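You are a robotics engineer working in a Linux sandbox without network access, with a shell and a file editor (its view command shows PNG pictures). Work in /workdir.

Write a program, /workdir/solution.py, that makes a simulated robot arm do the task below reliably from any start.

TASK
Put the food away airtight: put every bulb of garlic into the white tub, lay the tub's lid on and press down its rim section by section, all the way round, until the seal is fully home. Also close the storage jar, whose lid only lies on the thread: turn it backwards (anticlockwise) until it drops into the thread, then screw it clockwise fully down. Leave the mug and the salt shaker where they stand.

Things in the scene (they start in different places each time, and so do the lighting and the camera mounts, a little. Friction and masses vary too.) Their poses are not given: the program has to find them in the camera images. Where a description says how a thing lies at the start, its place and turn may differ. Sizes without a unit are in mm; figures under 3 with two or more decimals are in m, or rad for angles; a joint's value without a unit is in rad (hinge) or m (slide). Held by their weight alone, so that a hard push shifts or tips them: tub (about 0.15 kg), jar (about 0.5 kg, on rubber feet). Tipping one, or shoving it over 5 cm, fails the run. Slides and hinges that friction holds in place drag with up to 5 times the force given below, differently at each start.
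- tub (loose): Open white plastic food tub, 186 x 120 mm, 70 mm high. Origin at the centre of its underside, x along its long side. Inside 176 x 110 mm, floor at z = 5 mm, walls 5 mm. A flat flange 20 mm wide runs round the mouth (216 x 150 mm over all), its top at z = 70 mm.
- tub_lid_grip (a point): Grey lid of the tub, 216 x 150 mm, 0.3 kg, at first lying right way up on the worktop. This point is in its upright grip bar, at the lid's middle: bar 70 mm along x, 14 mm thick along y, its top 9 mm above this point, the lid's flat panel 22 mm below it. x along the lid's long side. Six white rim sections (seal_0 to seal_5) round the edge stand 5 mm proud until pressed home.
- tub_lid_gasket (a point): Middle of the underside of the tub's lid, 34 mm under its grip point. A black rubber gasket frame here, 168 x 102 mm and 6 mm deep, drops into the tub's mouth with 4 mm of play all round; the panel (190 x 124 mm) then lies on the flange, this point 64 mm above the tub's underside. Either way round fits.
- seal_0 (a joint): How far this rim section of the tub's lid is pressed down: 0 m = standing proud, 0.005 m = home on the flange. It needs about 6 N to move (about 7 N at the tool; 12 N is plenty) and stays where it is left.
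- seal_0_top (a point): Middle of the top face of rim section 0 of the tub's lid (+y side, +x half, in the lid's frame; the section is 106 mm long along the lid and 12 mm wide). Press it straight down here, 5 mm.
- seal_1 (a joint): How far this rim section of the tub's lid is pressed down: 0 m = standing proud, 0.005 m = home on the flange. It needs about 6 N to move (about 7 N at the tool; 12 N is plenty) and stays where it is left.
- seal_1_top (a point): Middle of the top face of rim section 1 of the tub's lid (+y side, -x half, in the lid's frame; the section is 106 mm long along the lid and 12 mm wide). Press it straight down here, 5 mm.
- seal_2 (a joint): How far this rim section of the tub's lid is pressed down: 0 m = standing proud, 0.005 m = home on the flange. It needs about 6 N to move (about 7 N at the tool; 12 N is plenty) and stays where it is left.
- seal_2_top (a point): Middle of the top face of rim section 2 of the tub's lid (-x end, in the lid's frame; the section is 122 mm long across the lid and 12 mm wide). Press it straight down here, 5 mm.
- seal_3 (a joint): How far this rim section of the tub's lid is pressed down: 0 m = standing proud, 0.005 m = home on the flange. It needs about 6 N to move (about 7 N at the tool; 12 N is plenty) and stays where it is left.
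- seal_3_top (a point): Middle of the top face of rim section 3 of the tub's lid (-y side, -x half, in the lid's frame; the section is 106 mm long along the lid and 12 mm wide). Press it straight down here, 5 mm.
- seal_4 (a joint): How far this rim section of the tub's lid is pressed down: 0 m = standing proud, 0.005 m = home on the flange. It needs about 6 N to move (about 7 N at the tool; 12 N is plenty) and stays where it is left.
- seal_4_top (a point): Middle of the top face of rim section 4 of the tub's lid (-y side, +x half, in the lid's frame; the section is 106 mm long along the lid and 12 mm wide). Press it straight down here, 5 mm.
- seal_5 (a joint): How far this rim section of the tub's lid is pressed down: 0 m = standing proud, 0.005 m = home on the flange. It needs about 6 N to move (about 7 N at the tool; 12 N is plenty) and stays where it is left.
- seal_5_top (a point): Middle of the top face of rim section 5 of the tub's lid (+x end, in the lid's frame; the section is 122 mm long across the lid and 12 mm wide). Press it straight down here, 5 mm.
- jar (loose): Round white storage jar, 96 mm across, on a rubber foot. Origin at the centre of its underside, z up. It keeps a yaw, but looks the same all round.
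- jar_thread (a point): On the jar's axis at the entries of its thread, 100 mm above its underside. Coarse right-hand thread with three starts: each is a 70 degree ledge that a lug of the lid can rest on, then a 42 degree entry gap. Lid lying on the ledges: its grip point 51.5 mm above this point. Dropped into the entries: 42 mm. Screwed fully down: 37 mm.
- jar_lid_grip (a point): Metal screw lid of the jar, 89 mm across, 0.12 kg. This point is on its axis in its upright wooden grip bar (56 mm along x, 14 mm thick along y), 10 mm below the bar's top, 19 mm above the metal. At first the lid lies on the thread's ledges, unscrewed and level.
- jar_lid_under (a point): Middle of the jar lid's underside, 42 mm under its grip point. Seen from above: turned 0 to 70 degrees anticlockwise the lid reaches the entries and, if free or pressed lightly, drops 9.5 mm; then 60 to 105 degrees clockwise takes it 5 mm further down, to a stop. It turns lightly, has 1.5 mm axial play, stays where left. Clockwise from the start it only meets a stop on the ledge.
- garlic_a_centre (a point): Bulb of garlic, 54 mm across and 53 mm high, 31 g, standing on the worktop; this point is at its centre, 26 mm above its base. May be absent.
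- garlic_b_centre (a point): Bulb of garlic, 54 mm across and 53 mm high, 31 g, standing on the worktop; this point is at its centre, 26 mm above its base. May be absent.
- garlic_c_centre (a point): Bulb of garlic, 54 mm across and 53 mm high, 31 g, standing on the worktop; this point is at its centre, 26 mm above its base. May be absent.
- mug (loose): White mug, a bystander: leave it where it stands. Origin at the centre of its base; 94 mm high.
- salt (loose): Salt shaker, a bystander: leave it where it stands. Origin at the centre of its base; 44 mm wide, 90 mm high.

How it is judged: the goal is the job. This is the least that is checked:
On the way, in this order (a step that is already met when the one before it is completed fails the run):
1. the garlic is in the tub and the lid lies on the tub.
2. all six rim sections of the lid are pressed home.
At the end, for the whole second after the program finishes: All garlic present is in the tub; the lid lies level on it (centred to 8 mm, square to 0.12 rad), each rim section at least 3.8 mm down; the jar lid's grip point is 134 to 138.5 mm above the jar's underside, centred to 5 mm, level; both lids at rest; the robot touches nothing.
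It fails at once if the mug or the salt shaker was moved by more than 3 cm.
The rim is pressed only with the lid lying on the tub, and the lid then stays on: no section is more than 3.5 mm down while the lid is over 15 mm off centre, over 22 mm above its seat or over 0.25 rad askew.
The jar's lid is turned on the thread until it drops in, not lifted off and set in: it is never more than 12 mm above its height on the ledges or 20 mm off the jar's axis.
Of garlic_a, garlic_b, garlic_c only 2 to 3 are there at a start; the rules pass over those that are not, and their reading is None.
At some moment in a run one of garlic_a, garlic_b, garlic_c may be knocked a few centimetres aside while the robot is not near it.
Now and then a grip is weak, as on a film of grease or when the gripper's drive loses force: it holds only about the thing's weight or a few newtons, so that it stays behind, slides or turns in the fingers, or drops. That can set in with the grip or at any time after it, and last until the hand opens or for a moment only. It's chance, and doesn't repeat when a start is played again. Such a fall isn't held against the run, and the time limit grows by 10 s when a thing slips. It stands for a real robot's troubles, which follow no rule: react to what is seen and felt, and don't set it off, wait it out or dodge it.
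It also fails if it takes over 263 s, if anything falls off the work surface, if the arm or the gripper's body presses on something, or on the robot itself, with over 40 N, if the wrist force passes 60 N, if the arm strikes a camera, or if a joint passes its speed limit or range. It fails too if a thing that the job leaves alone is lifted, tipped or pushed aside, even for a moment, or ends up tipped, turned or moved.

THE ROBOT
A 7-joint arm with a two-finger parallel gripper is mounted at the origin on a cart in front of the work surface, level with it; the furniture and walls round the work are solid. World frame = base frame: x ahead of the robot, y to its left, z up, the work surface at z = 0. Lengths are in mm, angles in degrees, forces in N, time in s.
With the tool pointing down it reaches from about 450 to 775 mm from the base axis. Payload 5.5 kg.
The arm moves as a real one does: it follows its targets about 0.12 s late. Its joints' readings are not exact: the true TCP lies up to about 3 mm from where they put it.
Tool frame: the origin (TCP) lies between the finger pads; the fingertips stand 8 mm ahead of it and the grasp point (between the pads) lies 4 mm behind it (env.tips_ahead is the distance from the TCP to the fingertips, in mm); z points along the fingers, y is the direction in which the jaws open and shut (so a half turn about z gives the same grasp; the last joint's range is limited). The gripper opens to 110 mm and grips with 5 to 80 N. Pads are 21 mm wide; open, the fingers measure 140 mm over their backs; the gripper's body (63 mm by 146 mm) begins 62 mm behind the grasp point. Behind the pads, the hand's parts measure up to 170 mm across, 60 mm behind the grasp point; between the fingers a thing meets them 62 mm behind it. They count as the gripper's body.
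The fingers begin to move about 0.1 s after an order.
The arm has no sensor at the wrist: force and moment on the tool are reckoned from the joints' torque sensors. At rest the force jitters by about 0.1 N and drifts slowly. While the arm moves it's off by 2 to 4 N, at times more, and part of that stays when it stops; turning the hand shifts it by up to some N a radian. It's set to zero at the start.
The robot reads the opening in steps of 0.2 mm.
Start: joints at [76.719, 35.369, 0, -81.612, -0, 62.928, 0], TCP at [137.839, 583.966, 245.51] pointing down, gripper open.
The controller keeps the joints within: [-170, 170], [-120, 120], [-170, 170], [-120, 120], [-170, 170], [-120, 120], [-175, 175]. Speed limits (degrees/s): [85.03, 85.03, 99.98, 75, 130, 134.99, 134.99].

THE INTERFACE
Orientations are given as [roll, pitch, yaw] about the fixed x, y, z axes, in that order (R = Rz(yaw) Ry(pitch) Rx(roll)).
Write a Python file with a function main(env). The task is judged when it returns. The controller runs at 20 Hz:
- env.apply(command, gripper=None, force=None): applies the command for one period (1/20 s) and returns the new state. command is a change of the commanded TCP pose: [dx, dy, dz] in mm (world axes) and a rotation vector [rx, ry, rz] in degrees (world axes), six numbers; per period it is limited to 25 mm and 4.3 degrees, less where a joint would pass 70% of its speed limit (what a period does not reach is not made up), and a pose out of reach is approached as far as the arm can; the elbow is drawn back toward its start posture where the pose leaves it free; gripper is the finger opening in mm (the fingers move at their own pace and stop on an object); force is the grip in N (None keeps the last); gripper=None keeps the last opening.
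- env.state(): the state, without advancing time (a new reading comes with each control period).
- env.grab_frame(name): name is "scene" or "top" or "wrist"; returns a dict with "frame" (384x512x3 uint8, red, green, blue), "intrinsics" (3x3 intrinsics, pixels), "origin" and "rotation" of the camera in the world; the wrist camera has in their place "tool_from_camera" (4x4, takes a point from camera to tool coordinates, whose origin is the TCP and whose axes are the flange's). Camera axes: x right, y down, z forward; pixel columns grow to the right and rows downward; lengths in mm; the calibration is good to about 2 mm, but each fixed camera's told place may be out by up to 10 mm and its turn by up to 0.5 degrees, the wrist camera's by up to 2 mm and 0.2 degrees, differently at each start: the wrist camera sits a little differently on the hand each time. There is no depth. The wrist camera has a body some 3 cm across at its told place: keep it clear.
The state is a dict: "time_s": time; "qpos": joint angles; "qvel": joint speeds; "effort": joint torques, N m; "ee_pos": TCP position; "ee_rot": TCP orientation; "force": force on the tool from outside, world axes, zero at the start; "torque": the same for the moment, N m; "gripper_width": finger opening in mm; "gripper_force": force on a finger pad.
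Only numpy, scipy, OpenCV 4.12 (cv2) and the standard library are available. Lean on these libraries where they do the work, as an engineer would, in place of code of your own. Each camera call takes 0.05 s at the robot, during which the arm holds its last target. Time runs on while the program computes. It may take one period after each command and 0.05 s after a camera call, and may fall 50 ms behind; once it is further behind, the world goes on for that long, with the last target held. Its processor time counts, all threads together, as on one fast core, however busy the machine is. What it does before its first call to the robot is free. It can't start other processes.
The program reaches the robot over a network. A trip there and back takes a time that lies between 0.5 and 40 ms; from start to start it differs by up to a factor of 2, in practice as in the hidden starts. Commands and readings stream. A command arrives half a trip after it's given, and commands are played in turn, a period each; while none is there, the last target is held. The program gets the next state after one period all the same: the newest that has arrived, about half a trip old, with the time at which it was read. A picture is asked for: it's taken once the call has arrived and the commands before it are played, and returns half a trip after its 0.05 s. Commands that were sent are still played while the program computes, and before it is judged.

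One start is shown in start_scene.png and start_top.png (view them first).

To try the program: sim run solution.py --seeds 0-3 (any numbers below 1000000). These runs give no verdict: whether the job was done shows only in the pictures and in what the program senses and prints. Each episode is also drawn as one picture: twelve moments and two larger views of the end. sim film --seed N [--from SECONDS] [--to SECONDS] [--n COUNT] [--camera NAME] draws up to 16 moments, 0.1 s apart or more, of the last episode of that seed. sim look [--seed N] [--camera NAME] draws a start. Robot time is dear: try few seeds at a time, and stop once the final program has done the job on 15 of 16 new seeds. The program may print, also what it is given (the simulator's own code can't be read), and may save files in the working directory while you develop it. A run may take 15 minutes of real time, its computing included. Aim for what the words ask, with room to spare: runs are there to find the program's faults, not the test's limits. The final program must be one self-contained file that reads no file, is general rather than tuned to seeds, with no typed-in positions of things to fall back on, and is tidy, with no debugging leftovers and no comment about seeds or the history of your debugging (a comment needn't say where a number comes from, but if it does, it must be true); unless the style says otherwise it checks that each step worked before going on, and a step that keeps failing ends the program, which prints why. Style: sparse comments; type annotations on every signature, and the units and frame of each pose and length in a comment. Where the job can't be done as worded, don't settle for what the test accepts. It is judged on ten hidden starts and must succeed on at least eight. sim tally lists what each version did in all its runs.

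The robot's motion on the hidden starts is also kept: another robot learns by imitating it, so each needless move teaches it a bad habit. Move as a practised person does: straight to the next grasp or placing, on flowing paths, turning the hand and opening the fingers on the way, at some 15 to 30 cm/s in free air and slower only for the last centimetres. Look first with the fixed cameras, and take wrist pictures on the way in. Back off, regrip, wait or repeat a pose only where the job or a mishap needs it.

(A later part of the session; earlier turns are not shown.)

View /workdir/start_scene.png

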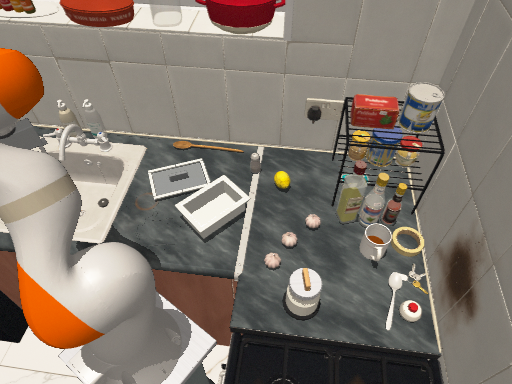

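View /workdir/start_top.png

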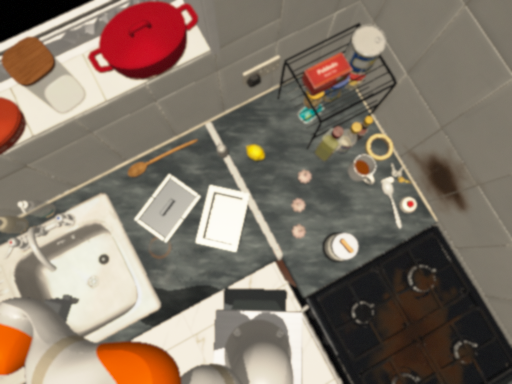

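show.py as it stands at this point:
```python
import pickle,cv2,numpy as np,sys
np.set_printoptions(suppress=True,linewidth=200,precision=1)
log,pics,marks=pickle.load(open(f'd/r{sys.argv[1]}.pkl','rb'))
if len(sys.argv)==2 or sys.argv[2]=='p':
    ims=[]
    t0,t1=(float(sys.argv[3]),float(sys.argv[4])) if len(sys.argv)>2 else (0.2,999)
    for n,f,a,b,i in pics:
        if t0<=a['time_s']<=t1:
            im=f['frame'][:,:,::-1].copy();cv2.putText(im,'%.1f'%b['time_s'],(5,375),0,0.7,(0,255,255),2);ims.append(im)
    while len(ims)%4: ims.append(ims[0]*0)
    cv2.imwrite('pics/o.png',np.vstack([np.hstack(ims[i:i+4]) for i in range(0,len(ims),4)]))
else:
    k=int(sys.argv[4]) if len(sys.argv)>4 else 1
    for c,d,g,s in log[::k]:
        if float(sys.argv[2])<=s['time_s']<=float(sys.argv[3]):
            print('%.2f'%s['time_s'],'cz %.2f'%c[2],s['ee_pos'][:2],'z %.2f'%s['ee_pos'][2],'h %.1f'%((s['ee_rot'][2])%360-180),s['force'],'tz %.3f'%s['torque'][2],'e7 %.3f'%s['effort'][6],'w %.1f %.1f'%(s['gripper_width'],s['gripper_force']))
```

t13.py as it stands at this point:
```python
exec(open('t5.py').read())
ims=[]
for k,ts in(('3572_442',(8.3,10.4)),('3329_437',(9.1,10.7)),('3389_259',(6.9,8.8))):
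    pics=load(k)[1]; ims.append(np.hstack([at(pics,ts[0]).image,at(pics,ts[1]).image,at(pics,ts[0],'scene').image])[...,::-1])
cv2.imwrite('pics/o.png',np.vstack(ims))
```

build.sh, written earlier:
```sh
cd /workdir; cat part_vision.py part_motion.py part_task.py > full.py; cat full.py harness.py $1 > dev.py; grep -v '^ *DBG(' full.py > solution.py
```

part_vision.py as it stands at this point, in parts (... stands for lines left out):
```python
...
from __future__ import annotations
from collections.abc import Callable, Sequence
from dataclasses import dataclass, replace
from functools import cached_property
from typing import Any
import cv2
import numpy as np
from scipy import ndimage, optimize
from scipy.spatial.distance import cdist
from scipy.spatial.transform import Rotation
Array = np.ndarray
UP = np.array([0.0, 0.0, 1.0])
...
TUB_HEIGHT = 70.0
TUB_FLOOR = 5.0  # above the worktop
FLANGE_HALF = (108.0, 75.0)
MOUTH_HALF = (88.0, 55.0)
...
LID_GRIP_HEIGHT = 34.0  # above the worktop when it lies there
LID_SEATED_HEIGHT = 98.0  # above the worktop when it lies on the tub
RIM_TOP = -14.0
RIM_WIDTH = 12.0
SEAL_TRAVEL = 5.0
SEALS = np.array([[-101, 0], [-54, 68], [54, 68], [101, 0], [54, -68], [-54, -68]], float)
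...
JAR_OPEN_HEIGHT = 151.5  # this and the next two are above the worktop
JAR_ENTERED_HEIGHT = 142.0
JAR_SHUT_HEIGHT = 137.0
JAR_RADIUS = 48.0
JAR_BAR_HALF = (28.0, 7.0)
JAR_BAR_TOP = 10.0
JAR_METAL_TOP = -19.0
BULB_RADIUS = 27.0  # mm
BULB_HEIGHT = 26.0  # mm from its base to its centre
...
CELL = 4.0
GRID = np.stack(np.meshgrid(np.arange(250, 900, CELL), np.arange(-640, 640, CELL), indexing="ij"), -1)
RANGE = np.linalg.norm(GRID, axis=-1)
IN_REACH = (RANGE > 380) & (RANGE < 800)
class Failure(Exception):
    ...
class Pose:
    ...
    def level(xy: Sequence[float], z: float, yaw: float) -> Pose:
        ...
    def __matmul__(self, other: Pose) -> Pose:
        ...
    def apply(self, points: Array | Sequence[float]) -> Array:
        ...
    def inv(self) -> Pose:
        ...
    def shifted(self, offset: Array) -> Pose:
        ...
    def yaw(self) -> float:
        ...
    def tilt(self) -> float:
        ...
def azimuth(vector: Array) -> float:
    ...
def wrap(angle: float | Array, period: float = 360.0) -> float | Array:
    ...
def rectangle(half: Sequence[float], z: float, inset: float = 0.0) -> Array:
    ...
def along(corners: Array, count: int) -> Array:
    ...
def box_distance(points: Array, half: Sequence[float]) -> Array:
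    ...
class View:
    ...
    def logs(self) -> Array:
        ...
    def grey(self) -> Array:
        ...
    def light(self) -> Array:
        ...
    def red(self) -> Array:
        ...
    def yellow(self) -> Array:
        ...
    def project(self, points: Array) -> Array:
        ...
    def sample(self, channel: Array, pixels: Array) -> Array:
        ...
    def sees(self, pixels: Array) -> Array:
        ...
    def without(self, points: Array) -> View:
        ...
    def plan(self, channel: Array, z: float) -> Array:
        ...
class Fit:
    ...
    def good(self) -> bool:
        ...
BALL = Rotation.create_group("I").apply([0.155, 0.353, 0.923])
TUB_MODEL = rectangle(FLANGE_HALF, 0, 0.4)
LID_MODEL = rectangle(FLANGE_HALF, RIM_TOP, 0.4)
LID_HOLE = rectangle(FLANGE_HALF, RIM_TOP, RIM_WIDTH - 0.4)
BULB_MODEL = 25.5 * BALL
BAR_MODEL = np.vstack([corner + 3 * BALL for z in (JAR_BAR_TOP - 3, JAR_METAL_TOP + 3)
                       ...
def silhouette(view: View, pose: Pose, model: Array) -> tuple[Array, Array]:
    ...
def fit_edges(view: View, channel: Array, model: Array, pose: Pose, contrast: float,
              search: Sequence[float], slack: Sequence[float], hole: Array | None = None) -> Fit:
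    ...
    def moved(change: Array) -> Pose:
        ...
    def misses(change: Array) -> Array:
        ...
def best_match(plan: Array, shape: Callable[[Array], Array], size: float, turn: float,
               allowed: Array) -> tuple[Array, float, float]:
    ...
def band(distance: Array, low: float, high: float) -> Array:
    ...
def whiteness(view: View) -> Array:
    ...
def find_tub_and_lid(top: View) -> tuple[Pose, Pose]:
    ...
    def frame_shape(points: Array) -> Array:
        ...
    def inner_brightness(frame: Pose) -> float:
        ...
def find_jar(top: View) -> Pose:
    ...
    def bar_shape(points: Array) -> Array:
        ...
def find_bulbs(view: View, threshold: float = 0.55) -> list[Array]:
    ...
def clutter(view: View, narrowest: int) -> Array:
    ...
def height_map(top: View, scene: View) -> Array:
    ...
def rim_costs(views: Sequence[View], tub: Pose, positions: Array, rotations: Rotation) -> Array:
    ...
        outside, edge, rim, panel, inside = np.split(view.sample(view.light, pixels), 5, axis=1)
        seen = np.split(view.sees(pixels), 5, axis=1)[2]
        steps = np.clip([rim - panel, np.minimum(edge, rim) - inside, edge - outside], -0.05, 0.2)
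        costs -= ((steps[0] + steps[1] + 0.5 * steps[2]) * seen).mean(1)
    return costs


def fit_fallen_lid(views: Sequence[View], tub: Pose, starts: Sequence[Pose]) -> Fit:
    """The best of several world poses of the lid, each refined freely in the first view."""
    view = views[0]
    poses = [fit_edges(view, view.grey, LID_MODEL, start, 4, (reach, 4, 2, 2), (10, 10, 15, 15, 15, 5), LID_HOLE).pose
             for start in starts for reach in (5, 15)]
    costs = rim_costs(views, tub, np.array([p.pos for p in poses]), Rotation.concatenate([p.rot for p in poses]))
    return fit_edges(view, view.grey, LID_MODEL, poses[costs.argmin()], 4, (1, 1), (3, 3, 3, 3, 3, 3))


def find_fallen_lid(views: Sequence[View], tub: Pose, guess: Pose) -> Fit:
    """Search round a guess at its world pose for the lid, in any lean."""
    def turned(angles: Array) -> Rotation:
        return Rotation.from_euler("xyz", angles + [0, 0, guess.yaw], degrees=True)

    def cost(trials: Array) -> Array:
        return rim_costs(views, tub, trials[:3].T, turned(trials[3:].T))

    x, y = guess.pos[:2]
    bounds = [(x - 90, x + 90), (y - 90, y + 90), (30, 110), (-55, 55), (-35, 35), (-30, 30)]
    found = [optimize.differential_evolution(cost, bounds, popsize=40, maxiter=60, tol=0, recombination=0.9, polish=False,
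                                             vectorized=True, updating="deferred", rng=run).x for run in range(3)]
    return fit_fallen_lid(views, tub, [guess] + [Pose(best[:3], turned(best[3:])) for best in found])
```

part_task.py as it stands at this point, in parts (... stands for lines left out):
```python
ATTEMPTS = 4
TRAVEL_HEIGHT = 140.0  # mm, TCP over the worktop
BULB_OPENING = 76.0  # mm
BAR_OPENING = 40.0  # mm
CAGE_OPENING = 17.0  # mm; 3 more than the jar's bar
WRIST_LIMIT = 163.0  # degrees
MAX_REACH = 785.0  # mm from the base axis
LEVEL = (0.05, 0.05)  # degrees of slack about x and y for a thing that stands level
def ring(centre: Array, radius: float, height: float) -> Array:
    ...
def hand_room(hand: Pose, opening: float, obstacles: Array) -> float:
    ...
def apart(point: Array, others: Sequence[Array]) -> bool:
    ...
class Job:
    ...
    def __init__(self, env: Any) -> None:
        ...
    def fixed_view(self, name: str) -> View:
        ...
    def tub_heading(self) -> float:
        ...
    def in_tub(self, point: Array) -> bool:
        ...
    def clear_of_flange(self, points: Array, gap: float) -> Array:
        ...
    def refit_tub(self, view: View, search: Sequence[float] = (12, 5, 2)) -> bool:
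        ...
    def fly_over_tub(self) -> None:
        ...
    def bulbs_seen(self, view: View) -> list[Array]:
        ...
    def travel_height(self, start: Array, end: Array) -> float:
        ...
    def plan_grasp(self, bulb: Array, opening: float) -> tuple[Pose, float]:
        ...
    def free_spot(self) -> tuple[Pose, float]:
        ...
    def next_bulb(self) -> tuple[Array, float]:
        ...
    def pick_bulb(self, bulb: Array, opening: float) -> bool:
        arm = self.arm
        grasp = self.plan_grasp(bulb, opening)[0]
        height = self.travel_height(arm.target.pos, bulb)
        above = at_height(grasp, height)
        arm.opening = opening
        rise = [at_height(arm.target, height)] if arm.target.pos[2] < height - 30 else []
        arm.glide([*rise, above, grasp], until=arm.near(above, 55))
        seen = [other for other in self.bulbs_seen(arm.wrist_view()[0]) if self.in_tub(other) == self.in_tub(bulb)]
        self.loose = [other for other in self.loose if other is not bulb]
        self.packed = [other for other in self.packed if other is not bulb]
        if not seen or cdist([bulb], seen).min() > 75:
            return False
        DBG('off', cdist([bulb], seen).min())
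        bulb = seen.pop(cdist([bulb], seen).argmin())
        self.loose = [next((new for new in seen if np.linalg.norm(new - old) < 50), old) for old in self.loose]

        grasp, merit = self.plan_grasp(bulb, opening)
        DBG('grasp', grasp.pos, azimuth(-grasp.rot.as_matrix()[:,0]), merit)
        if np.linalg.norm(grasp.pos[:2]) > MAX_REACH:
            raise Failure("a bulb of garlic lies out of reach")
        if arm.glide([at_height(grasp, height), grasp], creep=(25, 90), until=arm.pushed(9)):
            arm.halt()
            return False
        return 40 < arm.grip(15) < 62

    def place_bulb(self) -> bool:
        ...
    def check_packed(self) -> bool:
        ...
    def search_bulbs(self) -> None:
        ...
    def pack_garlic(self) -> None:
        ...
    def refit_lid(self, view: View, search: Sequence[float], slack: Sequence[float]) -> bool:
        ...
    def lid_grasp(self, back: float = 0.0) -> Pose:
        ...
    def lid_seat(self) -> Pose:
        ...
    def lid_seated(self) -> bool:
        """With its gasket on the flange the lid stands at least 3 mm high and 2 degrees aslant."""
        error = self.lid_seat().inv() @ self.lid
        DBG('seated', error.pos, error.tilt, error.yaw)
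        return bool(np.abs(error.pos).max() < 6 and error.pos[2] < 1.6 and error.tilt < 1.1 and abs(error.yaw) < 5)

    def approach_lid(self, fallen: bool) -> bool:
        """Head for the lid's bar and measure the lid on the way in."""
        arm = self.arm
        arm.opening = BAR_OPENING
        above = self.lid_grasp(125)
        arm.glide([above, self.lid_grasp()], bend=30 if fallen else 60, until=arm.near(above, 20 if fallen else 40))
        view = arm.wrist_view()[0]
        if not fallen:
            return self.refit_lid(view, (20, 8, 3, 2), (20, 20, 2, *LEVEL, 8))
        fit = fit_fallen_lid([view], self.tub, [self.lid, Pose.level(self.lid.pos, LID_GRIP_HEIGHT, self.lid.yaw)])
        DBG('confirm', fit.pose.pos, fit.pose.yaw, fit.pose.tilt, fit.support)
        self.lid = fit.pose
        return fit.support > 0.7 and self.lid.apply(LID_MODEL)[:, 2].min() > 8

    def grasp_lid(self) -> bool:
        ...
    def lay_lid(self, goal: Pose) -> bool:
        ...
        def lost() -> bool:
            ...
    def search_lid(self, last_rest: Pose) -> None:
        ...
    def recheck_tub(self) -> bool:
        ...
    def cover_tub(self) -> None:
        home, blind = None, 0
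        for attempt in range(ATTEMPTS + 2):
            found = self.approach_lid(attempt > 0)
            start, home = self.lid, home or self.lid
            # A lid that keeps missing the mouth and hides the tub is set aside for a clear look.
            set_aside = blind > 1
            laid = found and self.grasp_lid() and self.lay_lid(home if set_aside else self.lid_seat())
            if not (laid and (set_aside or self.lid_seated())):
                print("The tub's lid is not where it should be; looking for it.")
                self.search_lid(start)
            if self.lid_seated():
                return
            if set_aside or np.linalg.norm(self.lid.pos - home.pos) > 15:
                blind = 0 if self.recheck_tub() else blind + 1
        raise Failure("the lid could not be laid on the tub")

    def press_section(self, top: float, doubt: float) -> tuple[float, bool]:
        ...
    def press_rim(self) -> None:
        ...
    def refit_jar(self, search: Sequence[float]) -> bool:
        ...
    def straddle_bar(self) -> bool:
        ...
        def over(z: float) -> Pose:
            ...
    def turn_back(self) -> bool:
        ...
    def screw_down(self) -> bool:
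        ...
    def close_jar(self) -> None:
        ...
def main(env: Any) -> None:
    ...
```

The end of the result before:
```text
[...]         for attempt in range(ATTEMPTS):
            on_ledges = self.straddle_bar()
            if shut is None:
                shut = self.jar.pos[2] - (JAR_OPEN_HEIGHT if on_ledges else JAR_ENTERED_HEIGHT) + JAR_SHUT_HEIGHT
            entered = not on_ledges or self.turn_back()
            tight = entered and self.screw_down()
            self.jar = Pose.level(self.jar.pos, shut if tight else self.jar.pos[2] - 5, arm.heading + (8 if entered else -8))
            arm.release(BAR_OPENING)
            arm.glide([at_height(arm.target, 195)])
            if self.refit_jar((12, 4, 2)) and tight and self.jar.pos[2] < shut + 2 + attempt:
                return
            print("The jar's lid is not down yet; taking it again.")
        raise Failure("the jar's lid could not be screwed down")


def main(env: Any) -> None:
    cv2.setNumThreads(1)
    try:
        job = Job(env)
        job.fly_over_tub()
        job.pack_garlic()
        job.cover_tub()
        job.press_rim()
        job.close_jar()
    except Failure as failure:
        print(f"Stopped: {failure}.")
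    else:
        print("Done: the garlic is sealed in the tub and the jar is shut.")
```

```bash
cd /workdir; python3 show.py 3588_370 p 8 15; python3 - <<'E'
exec(open('t5.py').read())
l,p,m=load('3588_370')
print([(x[0],round(x[3]['time_s'],1)) for x in p])
E
```

View /workdir/pics/o.png

```text
[('top', 0.1), ('scene', 0.2), ('wrist', 3.0), ('wrist', 3.7), ('wrist', 4.8), ('wrist', 8.1), ('wrist', 8.8), ('scene', 8.9), ('wrist', 10.8), ('wrist', 10.9), ('wrist', 11.9), ('scene', 12.0), ('wrist', 13.7), ('wrist', 13.8), ('wrist', 14.8), ('scene', 14.9), ('wrist', 17.3), ('scene', 17.4), ('wrist', 19.7), ('wrist', 19.8), ('wrist', 20.8), ('scene', 20.9), ('wrist', 22.6), ('wrist', 22.7), ('wrist', 23.8), ('scene', 23.8), ('wrist', 25.7), ('wrist', 25.9), ('wrist', 26.9), ('scene', 27.0), ('wrist', 28.8), ('wrist', 28.9), ('scene', 28.9), ('top', 29.0)]
```

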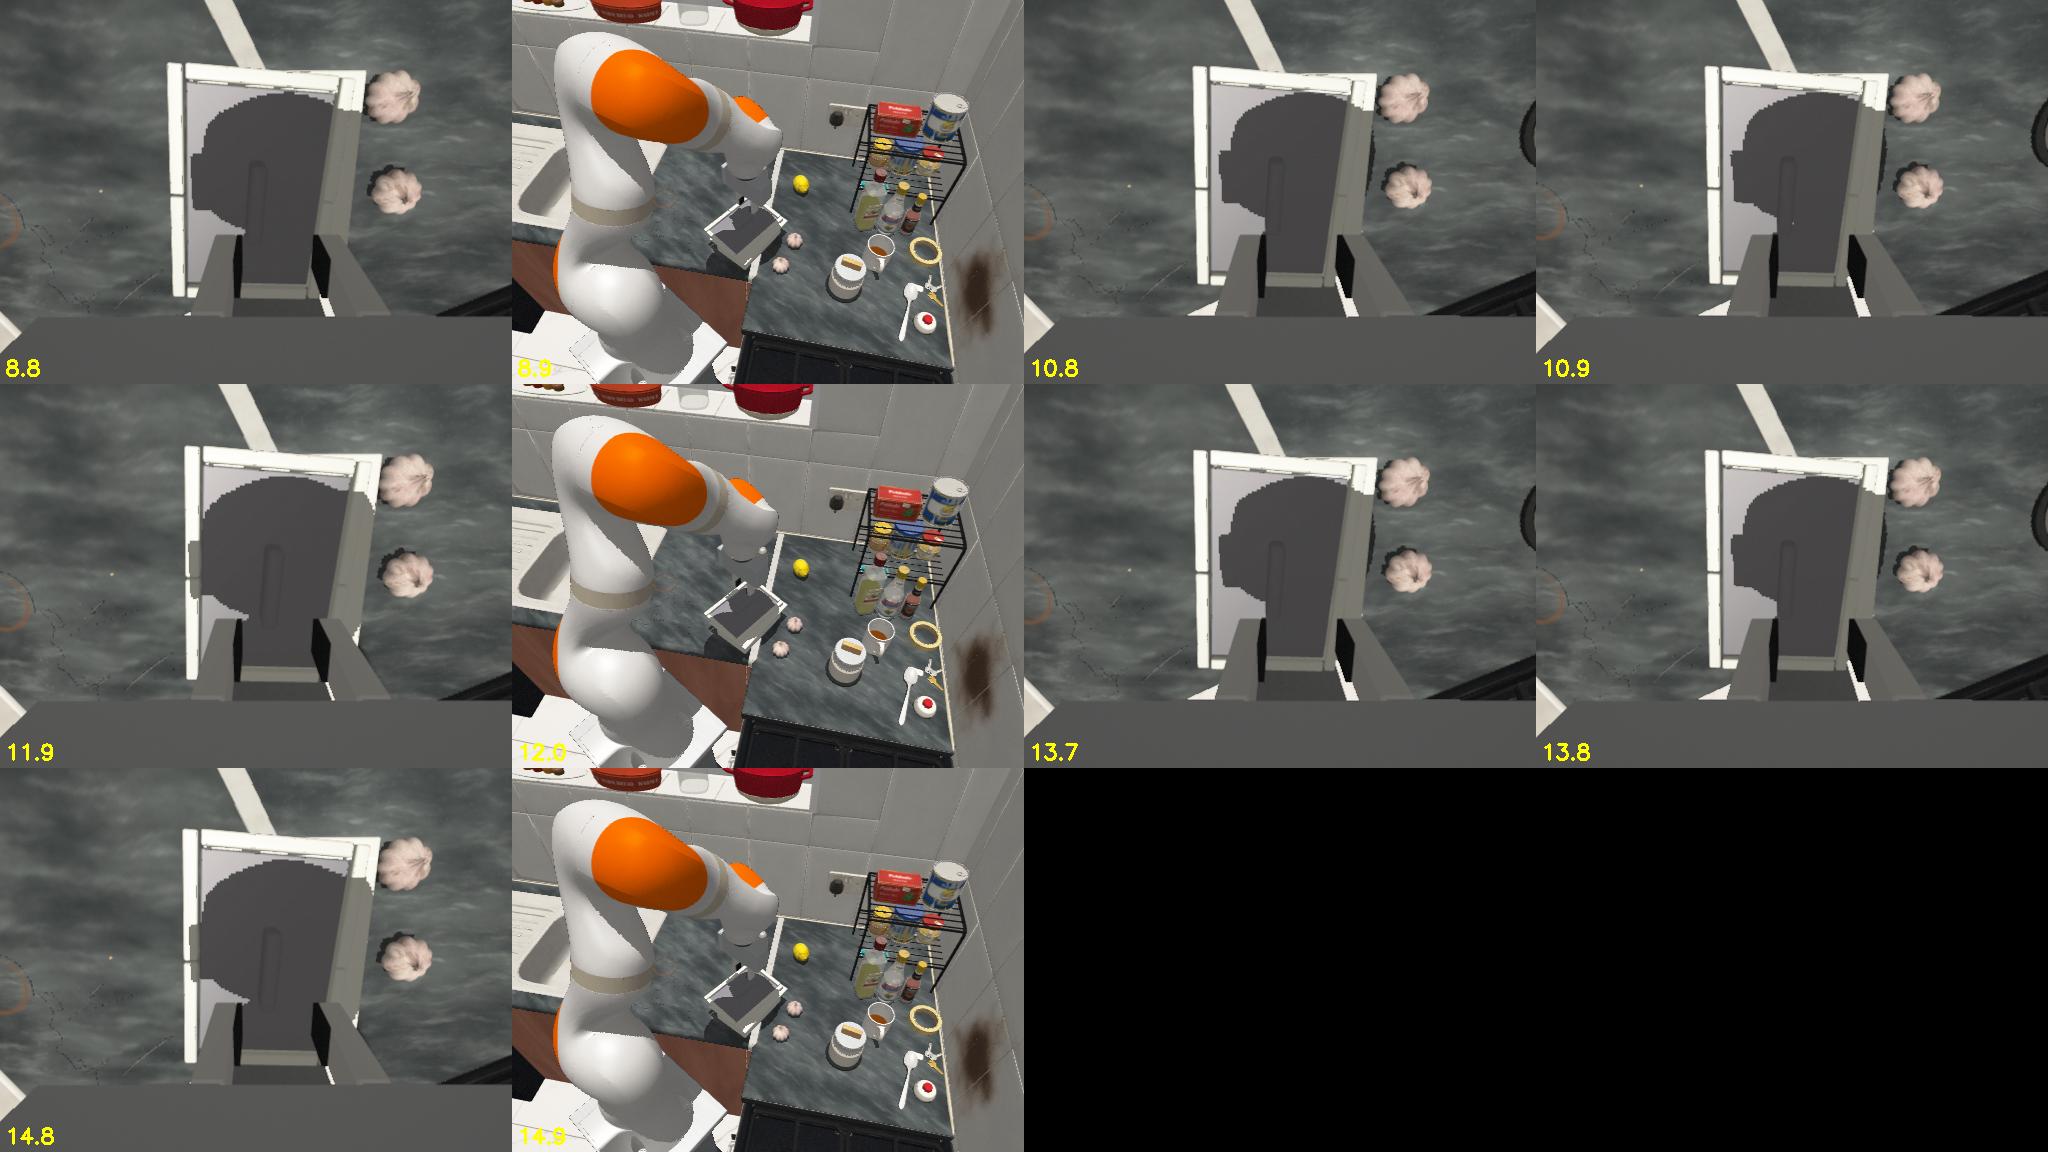

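```bash
cd /workdir; cp d/r3588_370.pkl d/rE.pkl; cat > t13.py <<'E'
exec(open('t5.py').read())
import time
cv2.setNumThreads(1)
rng=np.random.default_rng(0)
pe=load('E')[1]
v0=at(pe,3.7); 
j=Job.__new__(Job)
t0=at(pe,0,'top'); T,_=find_tub_and_lid(t0); T=fit_edges(t0,t0.grey,TUB_MODEL,T,8,(35,14,6),(30,30,.1,*LEVEL,5)).pose
T=fit_edges(v0,v0.grey,TUB_MODEL,T,4,(30,12,4,2),(20,20,1,*LEVEL,5)).pose; print(T.pos,T.yaw)
tb=(T.pos[0],T.pos[1],T.yaw)
cases=[('A',8.3,(507,200,140,17),(505,82,-10)),('A',10.4,(507,200,140,17),(505,82,-10)),('B',9.1,(555,170,140,-22),(599,116,-5.4)),('C',8.8,(478,200,100,-3),(480,196,-3)),('D',25.8,(445,79,100,-6.7),(456,79,-6.6)),('D',36.1,(439,78,101,-6),(456,79,-6.6)),('D',17.7,(523,299,60,-42),(456,79,-6.6))]
cases+=[('E',t,(tb[0],tb[1]+20,110,tb[2]),tb) for t in (8.8,10.8,11.9,13.7)]
for k,t,g,tb in cases:
    pics=load(k)[1];v=at(pics,t);sc=at(pics,t,'scene');P=Pose.level(g,g[2],g[3]);T=Pose.level(tb,70,tb[2])
    s0=at(pics,0,'scene');f=fit_edges(s0,s0.grey,TUB_MODEL,T,8,(35,14,6),(30,30,.1,*LEVEL,5));sc=replace(sc,camera=sc.camera.shifted(T.pos-f.pose.pos))
    for i in range(2):
        f=find_fallen_lid([v,sc],T,P.shifted(rng.uniform(-30,30,3)))
        g2=fit_edges(v,v.grey,LID_MODEL,f.pose,4,(4,2,2),(10,10,15,15,15,5),LID_HOLE)
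        print(k,t,f.pose.pos,f.pose.rot.as_euler('xyz',degrees=True),round(f.support,2),'|',g2.pose.pos,g2.pose.rot.as_euler('xyz',degrees=True),round(g2.support,2))
E
python3 t13.py
```

```text
[442.02  19.56  70.97] 1.4497144549833991
A 8.3 [514.53 199.02  73.94] [-30.94  10.32   5.12] 0.88 | [514.14 199.31  73.63] [-31.05  10.24   5.21] 0.78
A 8.3 [514.54 199.03  73.93] [-30.94  10.32   5.13] 0.88 | [514.13 199.31  73.64] [-31.05  10.23   5.21] 0.78
A 10.4 [514.52 199.04  74.12] [-30.93  10.12   4.98] 0.91 | [514.02 199.3   73.9 ] [-31.06   9.9    5.04] 0.78
A 10.4 [514.52 199.04  74.12] [-30.93  10.13   4.98] 0.91 | [514.03 199.3   73.9 ] [-31.05   9.91   5.04] 0.78
B 9.1 [560.61 159.52 102.69] [ -1.82  -1.54 -18.36] 0.9 | [561.25 158.39 102.32] [ -0.54  -1.66 -18.28] 0.91
B 9.1 [560.61 159.53 102.69] [ -1.83  -1.55 -18.36] 0.9 | [561.25 158.39 102.32] [ -0.54  -1.66 -18.28] 0.91
C 8.8 [478.29 198.11  99.46] [-1.22  0.72 -3.56] 0.98 | [478.18 198.1   99.78] [-1.12  0.66 -3.61] 0.84
C 8.8 [478.29 198.12  99.46] [-1.23  0.72 -3.56] 0.98 | [478.18 198.1   99.78] [-1.11  0.66 -3.62] 0.84
D 25.8 [445.21  79.17 100.88] [-0.05  1.44 -6.69] 0.85 | [445.55  79.59 100.85] [-0.61  1.48 -6.75] 0.81
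D 25.8 [445.21  79.18 100.87] [-0.06  1.44 -6.69] 0.85 | [445.55  79.59 100.86] [-0.61  1.48 -6.75] 0.81
D 36.1 [438.68  78.31 100.87] [-0.01  1.34 -5.99] 0.91 | [438.91  78.7  100.88] [-0.57  1.33 -5.98] 0.82
D 36.1 [438.68  78.32 100.87] [-0.02  1.33 -5.99] 0.91 | [438.9   78.69 100.89] [-0.55  1.33 -5.98] 0.82
D 17.7 [523.81 299.8   34.51] [ -0.41   0.1  -42.28] 1.0 | [524.07 300.31  33.52] [ -1.35  -0.16 -42.34] 1.0
D 17.7 [523.79 299.79  34.52] [ -0.36   0.1  -42.28] 1.0 | [524.08 300.32  33.52] [ -1.37  -0.17 -42.34] 1.0
E 8.8 [440.74  37.96 100.37] [ 3.16  0.97 -2.63] 0.69 | [442.01  37.76  98.23] [ 4.53  2.98 -2.01] 0.7
E 8.8 [440.75  38.02 100.41] [ 3.02  1.   -2.62] 0.69 | [442.04  37.78  98.17] [ 4.51  3.02 -2.  ] 0.7
E 10.8 [440.45  36.92  95.45] [ 8.36  0.06 -2.81] 0.6 | [440.31  36.76  95.94] [ 8.4  -0.21 -2.9 ] 0.72
E 10.8 [440.45  36.92  95.45] [ 8.36  0.06 -2.81] 0.6 | [440.31  36.76  95.93] [ 8.39 -0.21 -2.9 ] 0.72
E 11.9 [441.08  39.01  94.5 ] [ 4.28  0.03 -2.81] 0.56 | [440.75  38.74  94.35] [ 4.7  -0.46 -2.98] 0.65
E 11.9 [441.05  38.99  94.48] [ 4.34  0.01 -2.81] 0.56 | [440.76  38.76  94.33] [ 4.66 -0.45 -2.98] 0.65
E 13.7 [440.48  36.93  95.04] [ 8.58  0.09 -2.81] 0.61 | [440.27  36.66  95.99] [ 8.5  -0.29 -2.9 ] 0.73
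E 13.7 [440.48  36.94  95.08] [ 8.55  0.08 -2.81] 0.6 | [440.26  36.64  96.01] [ 8.56 -0.29 -2.9 ] 0.73
```

```bash
cd /workdir; python3 - <<'E'
s=open('part_vision.py').read()
old=s[s.index("def fit_fallen_lid"):s.index("def find_fallen_lid")]
new='''def fit_fallen_lid(views: Sequence[View], tub: Pose, starts: Sequence[Pose]) -> Fit:
    """The best of several world poses of the lid, each refined freely in the first view."""
    view = views[0]
    fits = [fit_edges(view, view.grey, LID_MODEL, start, 4, (reach, 4, 2, 2), (10, 10, 15, 15, 15, 5), LID_HOLE)
            for start in starts for reach in (5, 15)]
    positions, rotations = np.array([f.pose.pos for f in fits]), Rotation.concatenate([f.pose.rot for f in fits])
    best = fits[rim_costs(views, tub, positions, rotations).argmin()]
    # The rim's outer edge alone is the more exact, but it is lost where it lies over the white flange.
    outer = fit_edges(view, view.grey, LID_MODEL, best.pose, 4, (1, 1), (3, 3, 3, 3, 3, 3))
    return outer if outer.support > best.support - 0.03 else best


'''
s=s.replace(old,new); open('part_vision.py','w').write(s)
s=open('part_task.py').read()
s=s.replace("return fit.support > 0.7 and self.lid","return fit.support > 0.6 and self.lid")
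s=s.replace("            laid = found and self.grasp_lid() and self.lay_lid(home if set_aside else self.lid_seat())\n","            held = found and self.grasp_lid()\n            laid = held and self.lay_lid(home if set_aside else self.lid_seat())\n")
s=s.replace("            if set_aside or np.linalg.norm(self.lid.pos - home.pos) > 15:","            if held and (set_aside or np.linalg.norm(self.lid.pos - home.pos) > 15):")
s=s.replace("stands at least 3 mm high and 2 degrees aslant","stands a few mm high and aslant")
s=s.replace("""        grasp, merit = self.plan_grasp(bulb, opening)
        DBG('grasp', grasp.pos, azimuth(-grasp.rot.as_matrix()[:,0]), merit)""","""        grasp = self.plan_grasp(bulb, opening)[0]
        DBG('grasp', grasp.pos, azimuth(-grasp.rot.as_matrix()[:,0]), self.plan_grasp(bulb, opening)[1])""")
open('part_task.py','w').write(s)
E
sh build.sh x_drop.py; sim run dev.py --seeds 3 | grep -v "  bulb"; sh build.sh; sim run dev.py --seeds 11-14 | grep -v "  bulb"
```

```text
seed 3: ran (16.15 s, 1.52 s of it while the program computed)
  peaks (forces smoothed over 0.04 s; joint_speed as a share of its limit): {'wrist_N': 9.07, 'joint_speed': 0.59}
  printed:
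    2.85 tub [441.17  20.99  71.21] 1.54 0.96
    3.46 tub [441.99  19.61  71.1 ] 1.45 0.96
    4.57 lid [423.78 274.19  34.44] -49.56 0.0 0.96
    7.48 DROP 0.72
    7.83 lid [436.04  23.82 141.51] -0.9 3.39 0.56
    The tub's lid is not where it should be; looking for it.
    8.60 fallen [440.91  38.79  95.16] -2.36 5.68 0.73
    8.60 seated [-0.6  19.2  -3.94] 5.68 -3.81
    10.47 tub [441.99  19.61  71.1 ] 1.45 0.0
    10.58 confirm [440.25  37.73  95.8 ] -2.43 7.77 0.71
    12.85 lid [441.63  21.45 144.91] 1.07 0.08 0.86
    12.85 in hand [  0.22   0.04 -10.94]
    14.61 lid [441.82  19.8   97.66] 1.51 0.18 0.91
    14.61 seated [-0.17  0.2  -1.45] 0.18 0.06
    14.61 seated [-0.17  0.2  -1.45] 0.18 0.06
    OK
    log 3588_370
seed 3 drawn, picture: /workdir/pics/film_41_3.png
1 run
seed 11: ran (48.34 s, 0.22 s of it while the program computed)
  peaks (forces smoothed over 0.04 s; joint_speed as a share of its limit): {'wrist_N': 19.99, 'joint_speed': 0.47}
  printed:
    2.83 tub [555.89  69.54  72.09] -11.88 0.79
    3.74 off 3.25
    3.74 grasp [ 441.69 -135.75   24.  ] -11.88 1.0
    8.35 tub [555.86  70.84  72.07] -11.12 1.0
    8.35 packed 0 [57.21 -2.33]
    9.06 off 4.6
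    9.06 grasp [ 560.91 -156.93   24.01] -11.12 1.0
    13.62 tub [556.02  70.29  72.76] -11.14 0.94
    13.62 packed 0 [54.65 -2.17] [-56.78  -0.29]
    14.49 off 3.8
    14.49 grasp [ 652.05 -131.06   24.  ] -1.14 0.95
    19.01 tub [555.23  72.33  72.77] -11.09 1.0
    19.01 packed 0 [56.73 -2.61] [-55.9   -0.22] [ 0.16 -0.75]
    19.77 lid [534.98 301.33  37.89] -6.98 0.01 0.86
    The tub's lid is not where it should be; looking for it.
    22.19 fallen [535.18 300.93  33.84] -6.94 0.01 0.93
    22.19 seated [-63.65 220.47 -66.92] 0.01 4.15
    22.51 confirm [535.46 301.25  32.78] -6.95 0.72 0.99
    25.77 lid [554.15  77.28 138.02] -10.95 0.07 0.88
    25.77 in hand [ 0.54 -0.4  -6.04]
    27.43 lid [555.1   72.82  97.14] -11.11 0.3 0.91
    27.43 seated [-0.22  0.45 -3.62] 0.3 -0.02
    27.43 seated [-0.22  0.45 -3.62] 0.3 -0.02
    30.03 press 84.08 78.75 5.32 6.11 9.31 0.0
    32.03 press 83.86 78.9 4.96 6.11 8.59 0.01
    34.23 press 84.31 79.2 5.11 6.11 7.63 0.01
    36.28 press 84.59 79.34 5.25 6.11 7.86 0.02
    38.38 press 84.29 79.16 5.13 6.0 7.85 0.0
    40.63 press 83.97 78.83 5.14 6.0 8.05 0.0
    42.38 jar [ 479.09 -365.33  139.31] -82.87 0.97
    42.84 jar [ 480.48 -362.81  143.35] -82.58 1.0
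    43.90 straddle False 129.17
    45.95 screw 97.5 3 2.85 127.86
    46.80 jar [ 482.11 -363.33  139.05] -169.77 1.0
    Done: the garlic is sealed in the tub and the jar is shut.
    log 3316_421
seed 12: ran (45.19 s, 0.23 s of it while the program computed)
  peaks (forces smoothed over 0.04 s; joint_speed as a share of its limit): {'wrist_N': 22.52, 'joint_speed': 0.43}
  printed:
    2.55 tub [516.47 138.83  71.34] -7.68 1.0
    3.71 off 2.67
    3.71 grasp [ 644.21 -103.53   24.  ] -7.68 1.0
    8.27 tub [517.95 137.73  71.51] -7.78 0.91
    8.27 packed 0 [56.83  1.64]
    9.03 off 1.14
    9.03 grasp [ 553.97 -103.11   24.  ] -7.78 1.0
    13.70 tub [517.58 137.16  71.37] -7.75 0.98
    13.70 packed 0 [-56.31   0.94] [55.21  1.23]
    14.52 off 4.11
    14.52 grasp [ 438.11 -103.25   24.  ] -7.75 1.0
    19.13 tub [517.45 137.88  71.38] -7.84 1.0
    19.13 packed 0 [-55.93   0.96] [56.79  1.69] [-0.22  0.46]
    20.05 lid [418.98 378.06  35.1 ] 39.89 0.01 0.99
    23.31 lid [514.19 144.22 138.73] -6.57 0.32 0.91
    23.31 in hand [ 0.84  0.26 -5.4 ]
    25.02 lid [517.32 137.86  98.31] -7.87 0.52 0.91
    25.02 seated [-0.13 -0.04 -1.06] 0.52 -0.03
    25.02 seated [-0.13 -0.04 -1.06] 0.52 -0.03
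    27.43 press 83.55 78.68 4.88 6.11 10.77 0.0
    29.43 press 83.91 78.87 5.04 6.11 8.66 0.0
    31.62 press 84.24 79.15 5.09 6.0 7.61 0.0
    33.67 press 84.48 79.21 5.27 6.11 8.02 0.01
    35.77 press 84.18 79.02 5.16 6.0 8.29 0.0
    38.02 press 83.86 78.73 5.13 6.11 9.0 0.0
    39.83 jar [ 427.5  -315.88  138.73] -89.2 1.0
    40.28 jar [ 427.81 -315.59  140.76] -89.22 1.0
    40.95 straddle False 130.55
    42.80 screw 89.5 3 2.77 124.18
    43.65 jar [ 427.77 -316.03  135.55] -168.82 1.0
    Done: the garlic is sealed in the tub and the jar is shut.
    log 3354_364
seed 13: ran (45.64 s, 0.25 s of it while the program computed)
  peaks (forces smoothed over 0.04 s; joint_speed as a share of its limit): {'wrist_N': 20.29, 'joint_speed': 0.59}
  printed:
    2.83 tub [525.38  56.03  71.86] -5.61 0.99
    3.78 off 3.66
    3.78 grasp [ 438.74 -160.45   24.  ] -5.61 1.0
    8.40 tub [527.31  53.33  69.98] -5.83 0.91
    8.40 packed 0 [55.81  2.33]
    8.92 off 1.24
    8.92 grasp [662.6  -99.35  24.  ] -15.83 0.97
    13.68 tub [526.95  52.83  69.63] -5.82 1.0
    13.68 packed 0 [52.77  2.35] [-52.19   0.5 ]
    14.25 off 0.8
    14.25 grasp [ 538.87 -113.72   24.  ] -5.82 0.92
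    18.57 tub [526.72  52.9   69.56] -5.86 1.0
    18.57 packed 0 [54.92  2.59] [-50.56   0.31] [ 3.37 -0.32]
    19.43 lid [567.95 293.94  34.63] -64.28 0.0 0.98
    22.70 lid [525.01  57.69 137.7 ] -7.47 0.03 0.9
    22.70 in hand [ 2.61 -0.92 -5.81]
    24.42 lid [526.66  53.31  97.85] -5.9 0.52 0.93
    24.42 seated [-0.11  0.39  0.3 ] 0.52 -0.04
    24.42 seated [-0.11  0.39  0.3 ] 0.52 -0.04
    26.88 press 83.74 78.67 5.06 6.11 9.04 0.0
    28.93 press 84.07 78.82 5.25 6.11 8.65 0.0
    31.23 press 84.41 79.1 5.31 6.11 7.86 0.01
    33.13 press 84.33 79.26 5.08 6.11 7.77 0.01
    35.08 press 84.19 79.09 5.09 6.0 8.12 0.0
    37.38 press 83.94 78.76 5.18 6.11 9.33 0.01
    39.08 jar [ 523.43 -374.31  151.27] -67.46 1.0
    39.55 jar [ 523.79 -375.42  154.63] -67.82 1.0
    40.87 straddle True 133.94
    41.47 back 3.5
    43.17 screw 83.5 3 2.67 99.83
    44.02 jar [ 523.33 -374.76  139.  ] -137.91 1.0
    Done: the garlic is sealed in the tub and the jar is shut.
    log 3566_310
seed 14: ran (84.83 s, 0.28 s of it while the program computed)
  peaks (forces smoothed over 0.04 s; joint_speed as a share of its limit): {'wrist_N': 5.83, 'joint_speed': 0.52}
  printed:
    2.77 tub [627.62 158.38  71.15] 7.86 0.99
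    4.08 off 0.3
    4.08 grasp [ 429.99 -122.48   24.  ] 7.86 1.0
    9.30 tub [628.97 157.71  71.16] 7.79 0.93
    9.30 packed 0 [54.24  1.06]
    10.37 off 4.05
    10.37 grasp [ 547.64 -105.48   24.  ] 7.79 1.0
    14.97 tub [629.06 156.95  71.1 ] 7.88 1.0
    14.97 packed 0 [52.69  0.37] [-58.28   0.48]
    16.09 off 0.61
    16.09 grasp [ 660.72 -164.94   24.  ] 47.88 0.31
    20.95 tub [628.58 157.71  71.08] 7.77 0.95
    20.95 packed 0 [-56.37  -0.02] [54.34  0.59]
    A bulb is not where it should be; looking for it.
    21.72 tub [628.93 157.73  71.15] 7.77 0.95
    21.72 search 0 [array([571.39, 150.22,  31.  ]), array([682.62, 165.82,  31.  ])] [array([ 250., -636.,   26.])]
    A bulb is not where it should be; looking for it.
    26.07 search 0 [array([571.39, 150.22,  31.  ]), array([682.62, 165.82,  31.  ])] [array([ 294.39, -595.65,   26.  ]), array([ 289.62, -541.37,   26.  ])]
    30.03 tub [629.04 157.93  71.12] 7.79 0.95
    30.03 search 1 [array([571.3 , 150.34,  31.  ]), array([682.55, 165.98,  31.  ])] [array([ 250., -636.,   26.])]
    A bulb is not where it should be; looking for it.
    34.38 search 0 [array([571.3 , 150.34,  31.  ]), array([682.55, 165.98,  31.  ])] [array([ 294.33, -595.45,   26.  ]), array([ 290.36, -541.73,   26.  ])]
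    38.35 tub [629.1  157.95  71.12] 7.78 0.95
    38.35 search 1 [array([571.36, 150.34,  31.  ]), array([682.52, 165.89,  31.  ])] [array([ 250., -636.,   26.])]
    A bulb is not where it should be; looking for it.
    42.70 search 0 [array([571.36, 150.34,  31.  ]), array([682.52, 165.89,  31.  ])] [array([ 290.69, -541.31,   26.  ])]
    43.07 off 1.77
    43.07 grasp [ 289.61 -539.91   24.  ] 37.78 0.9
    A bulb is not where it should be; looking for it.
    46.03 search 0 [array([571.36, 150.34,  31.  ]), array([682.52, 165.89,  31.  ])] [array([ 288.21, -594.09,   26.  ]), array([ 293.95, -530.56,   26.  ]), array([ 279.72, -643.1 ,   26.  ])]
    49.80 tub [629.13 157.95  71.18] 7.78 0.95
    49.80 search 1 [array([567.28, 168.09,  31.  ]), array([682.65, 165.93,  31.  ])] [array([ 250., -636.,   26.])]
    A bulb is not where it should be; looking for it.
    54.16 search 0 [array([567.28, 168.09,  31.  ]), array([682.65, 165.93,  31.  ])] [array([ 294.14, -595.11,   26.  ]), array([ 287.82, -541.36,   26.  ])]
    58.12 tub [629.08 157.94  71.17] 7.79 0.95
    58.12 search 1 [array([567.24, 168.1 ,  31.  ]), array([682.53, 166.06,  31.  ])] [array([ 250., -640.,   26.])]
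    A bulb is not where it should be; looking for it.
    62.48 search 0 [array([567.24, 168.1 ,  31.  ]), array([682.53, 166.06,  31.  ])] [array([ 295.05, -596.37,   26.  ]), array([ 289.45, -541.65,   26.  ])]
    66.45 tub [629.1  157.95  71.16] 7.78 0.95
    66.45 search 1 [array([567.13, 168.11,  31.  ]), array([682.28, 165.86,  31.  ])] [array([ 250., -636.,   26.])]
    A bulb is not where it should be; looking for it.
    70.80 search 0 [array([567.13, 168.11,  31.  ]), array([682.28, 165.86,  31.  ])] [array([ 294.22, -595.25,   26.  ]), array([ 289.48, -541.14,   26.  ])]
    74.77 tub [629.11 157.95  71.18] 7.78 0.95
    74.77 search 1 [array([567.17, 168.08,  31.  ]), array([682.35, 165.97,  31.  ])] [array([ 250., -640.,   26.])]
    A bulb is not where it should be; looking for it.
    79.12 search 0 [array([567.17, 168.08,  31.  ]), array([682.35, 165.97,  31.  ])] [array([ 295.04, -596.19,   26.  ]), array([ 289.92, -541.93,   26.  ])]
    83.08 tub [629.13 157.96  71.22] 7.78 0.95
    83.08 search 1 [array([567.43, 168.18,  31.  ]), array([682.46, 166.05,  31.  ])] [array([ 250., -640.,   26.])]
    Stopped: the garlic could not be put into the tub.
    log 3321_430
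seed 11 drawn, picture: /workdir/pics/film_45_11.png
seed 12 drawn, picture: /workdir/pics/film_45_12.png
seed 13 drawn, picture: /workdir/pics/film_45_13.png
seed 14 drawn, picture: /workdir/pics/film_45_14.png
4 run
```

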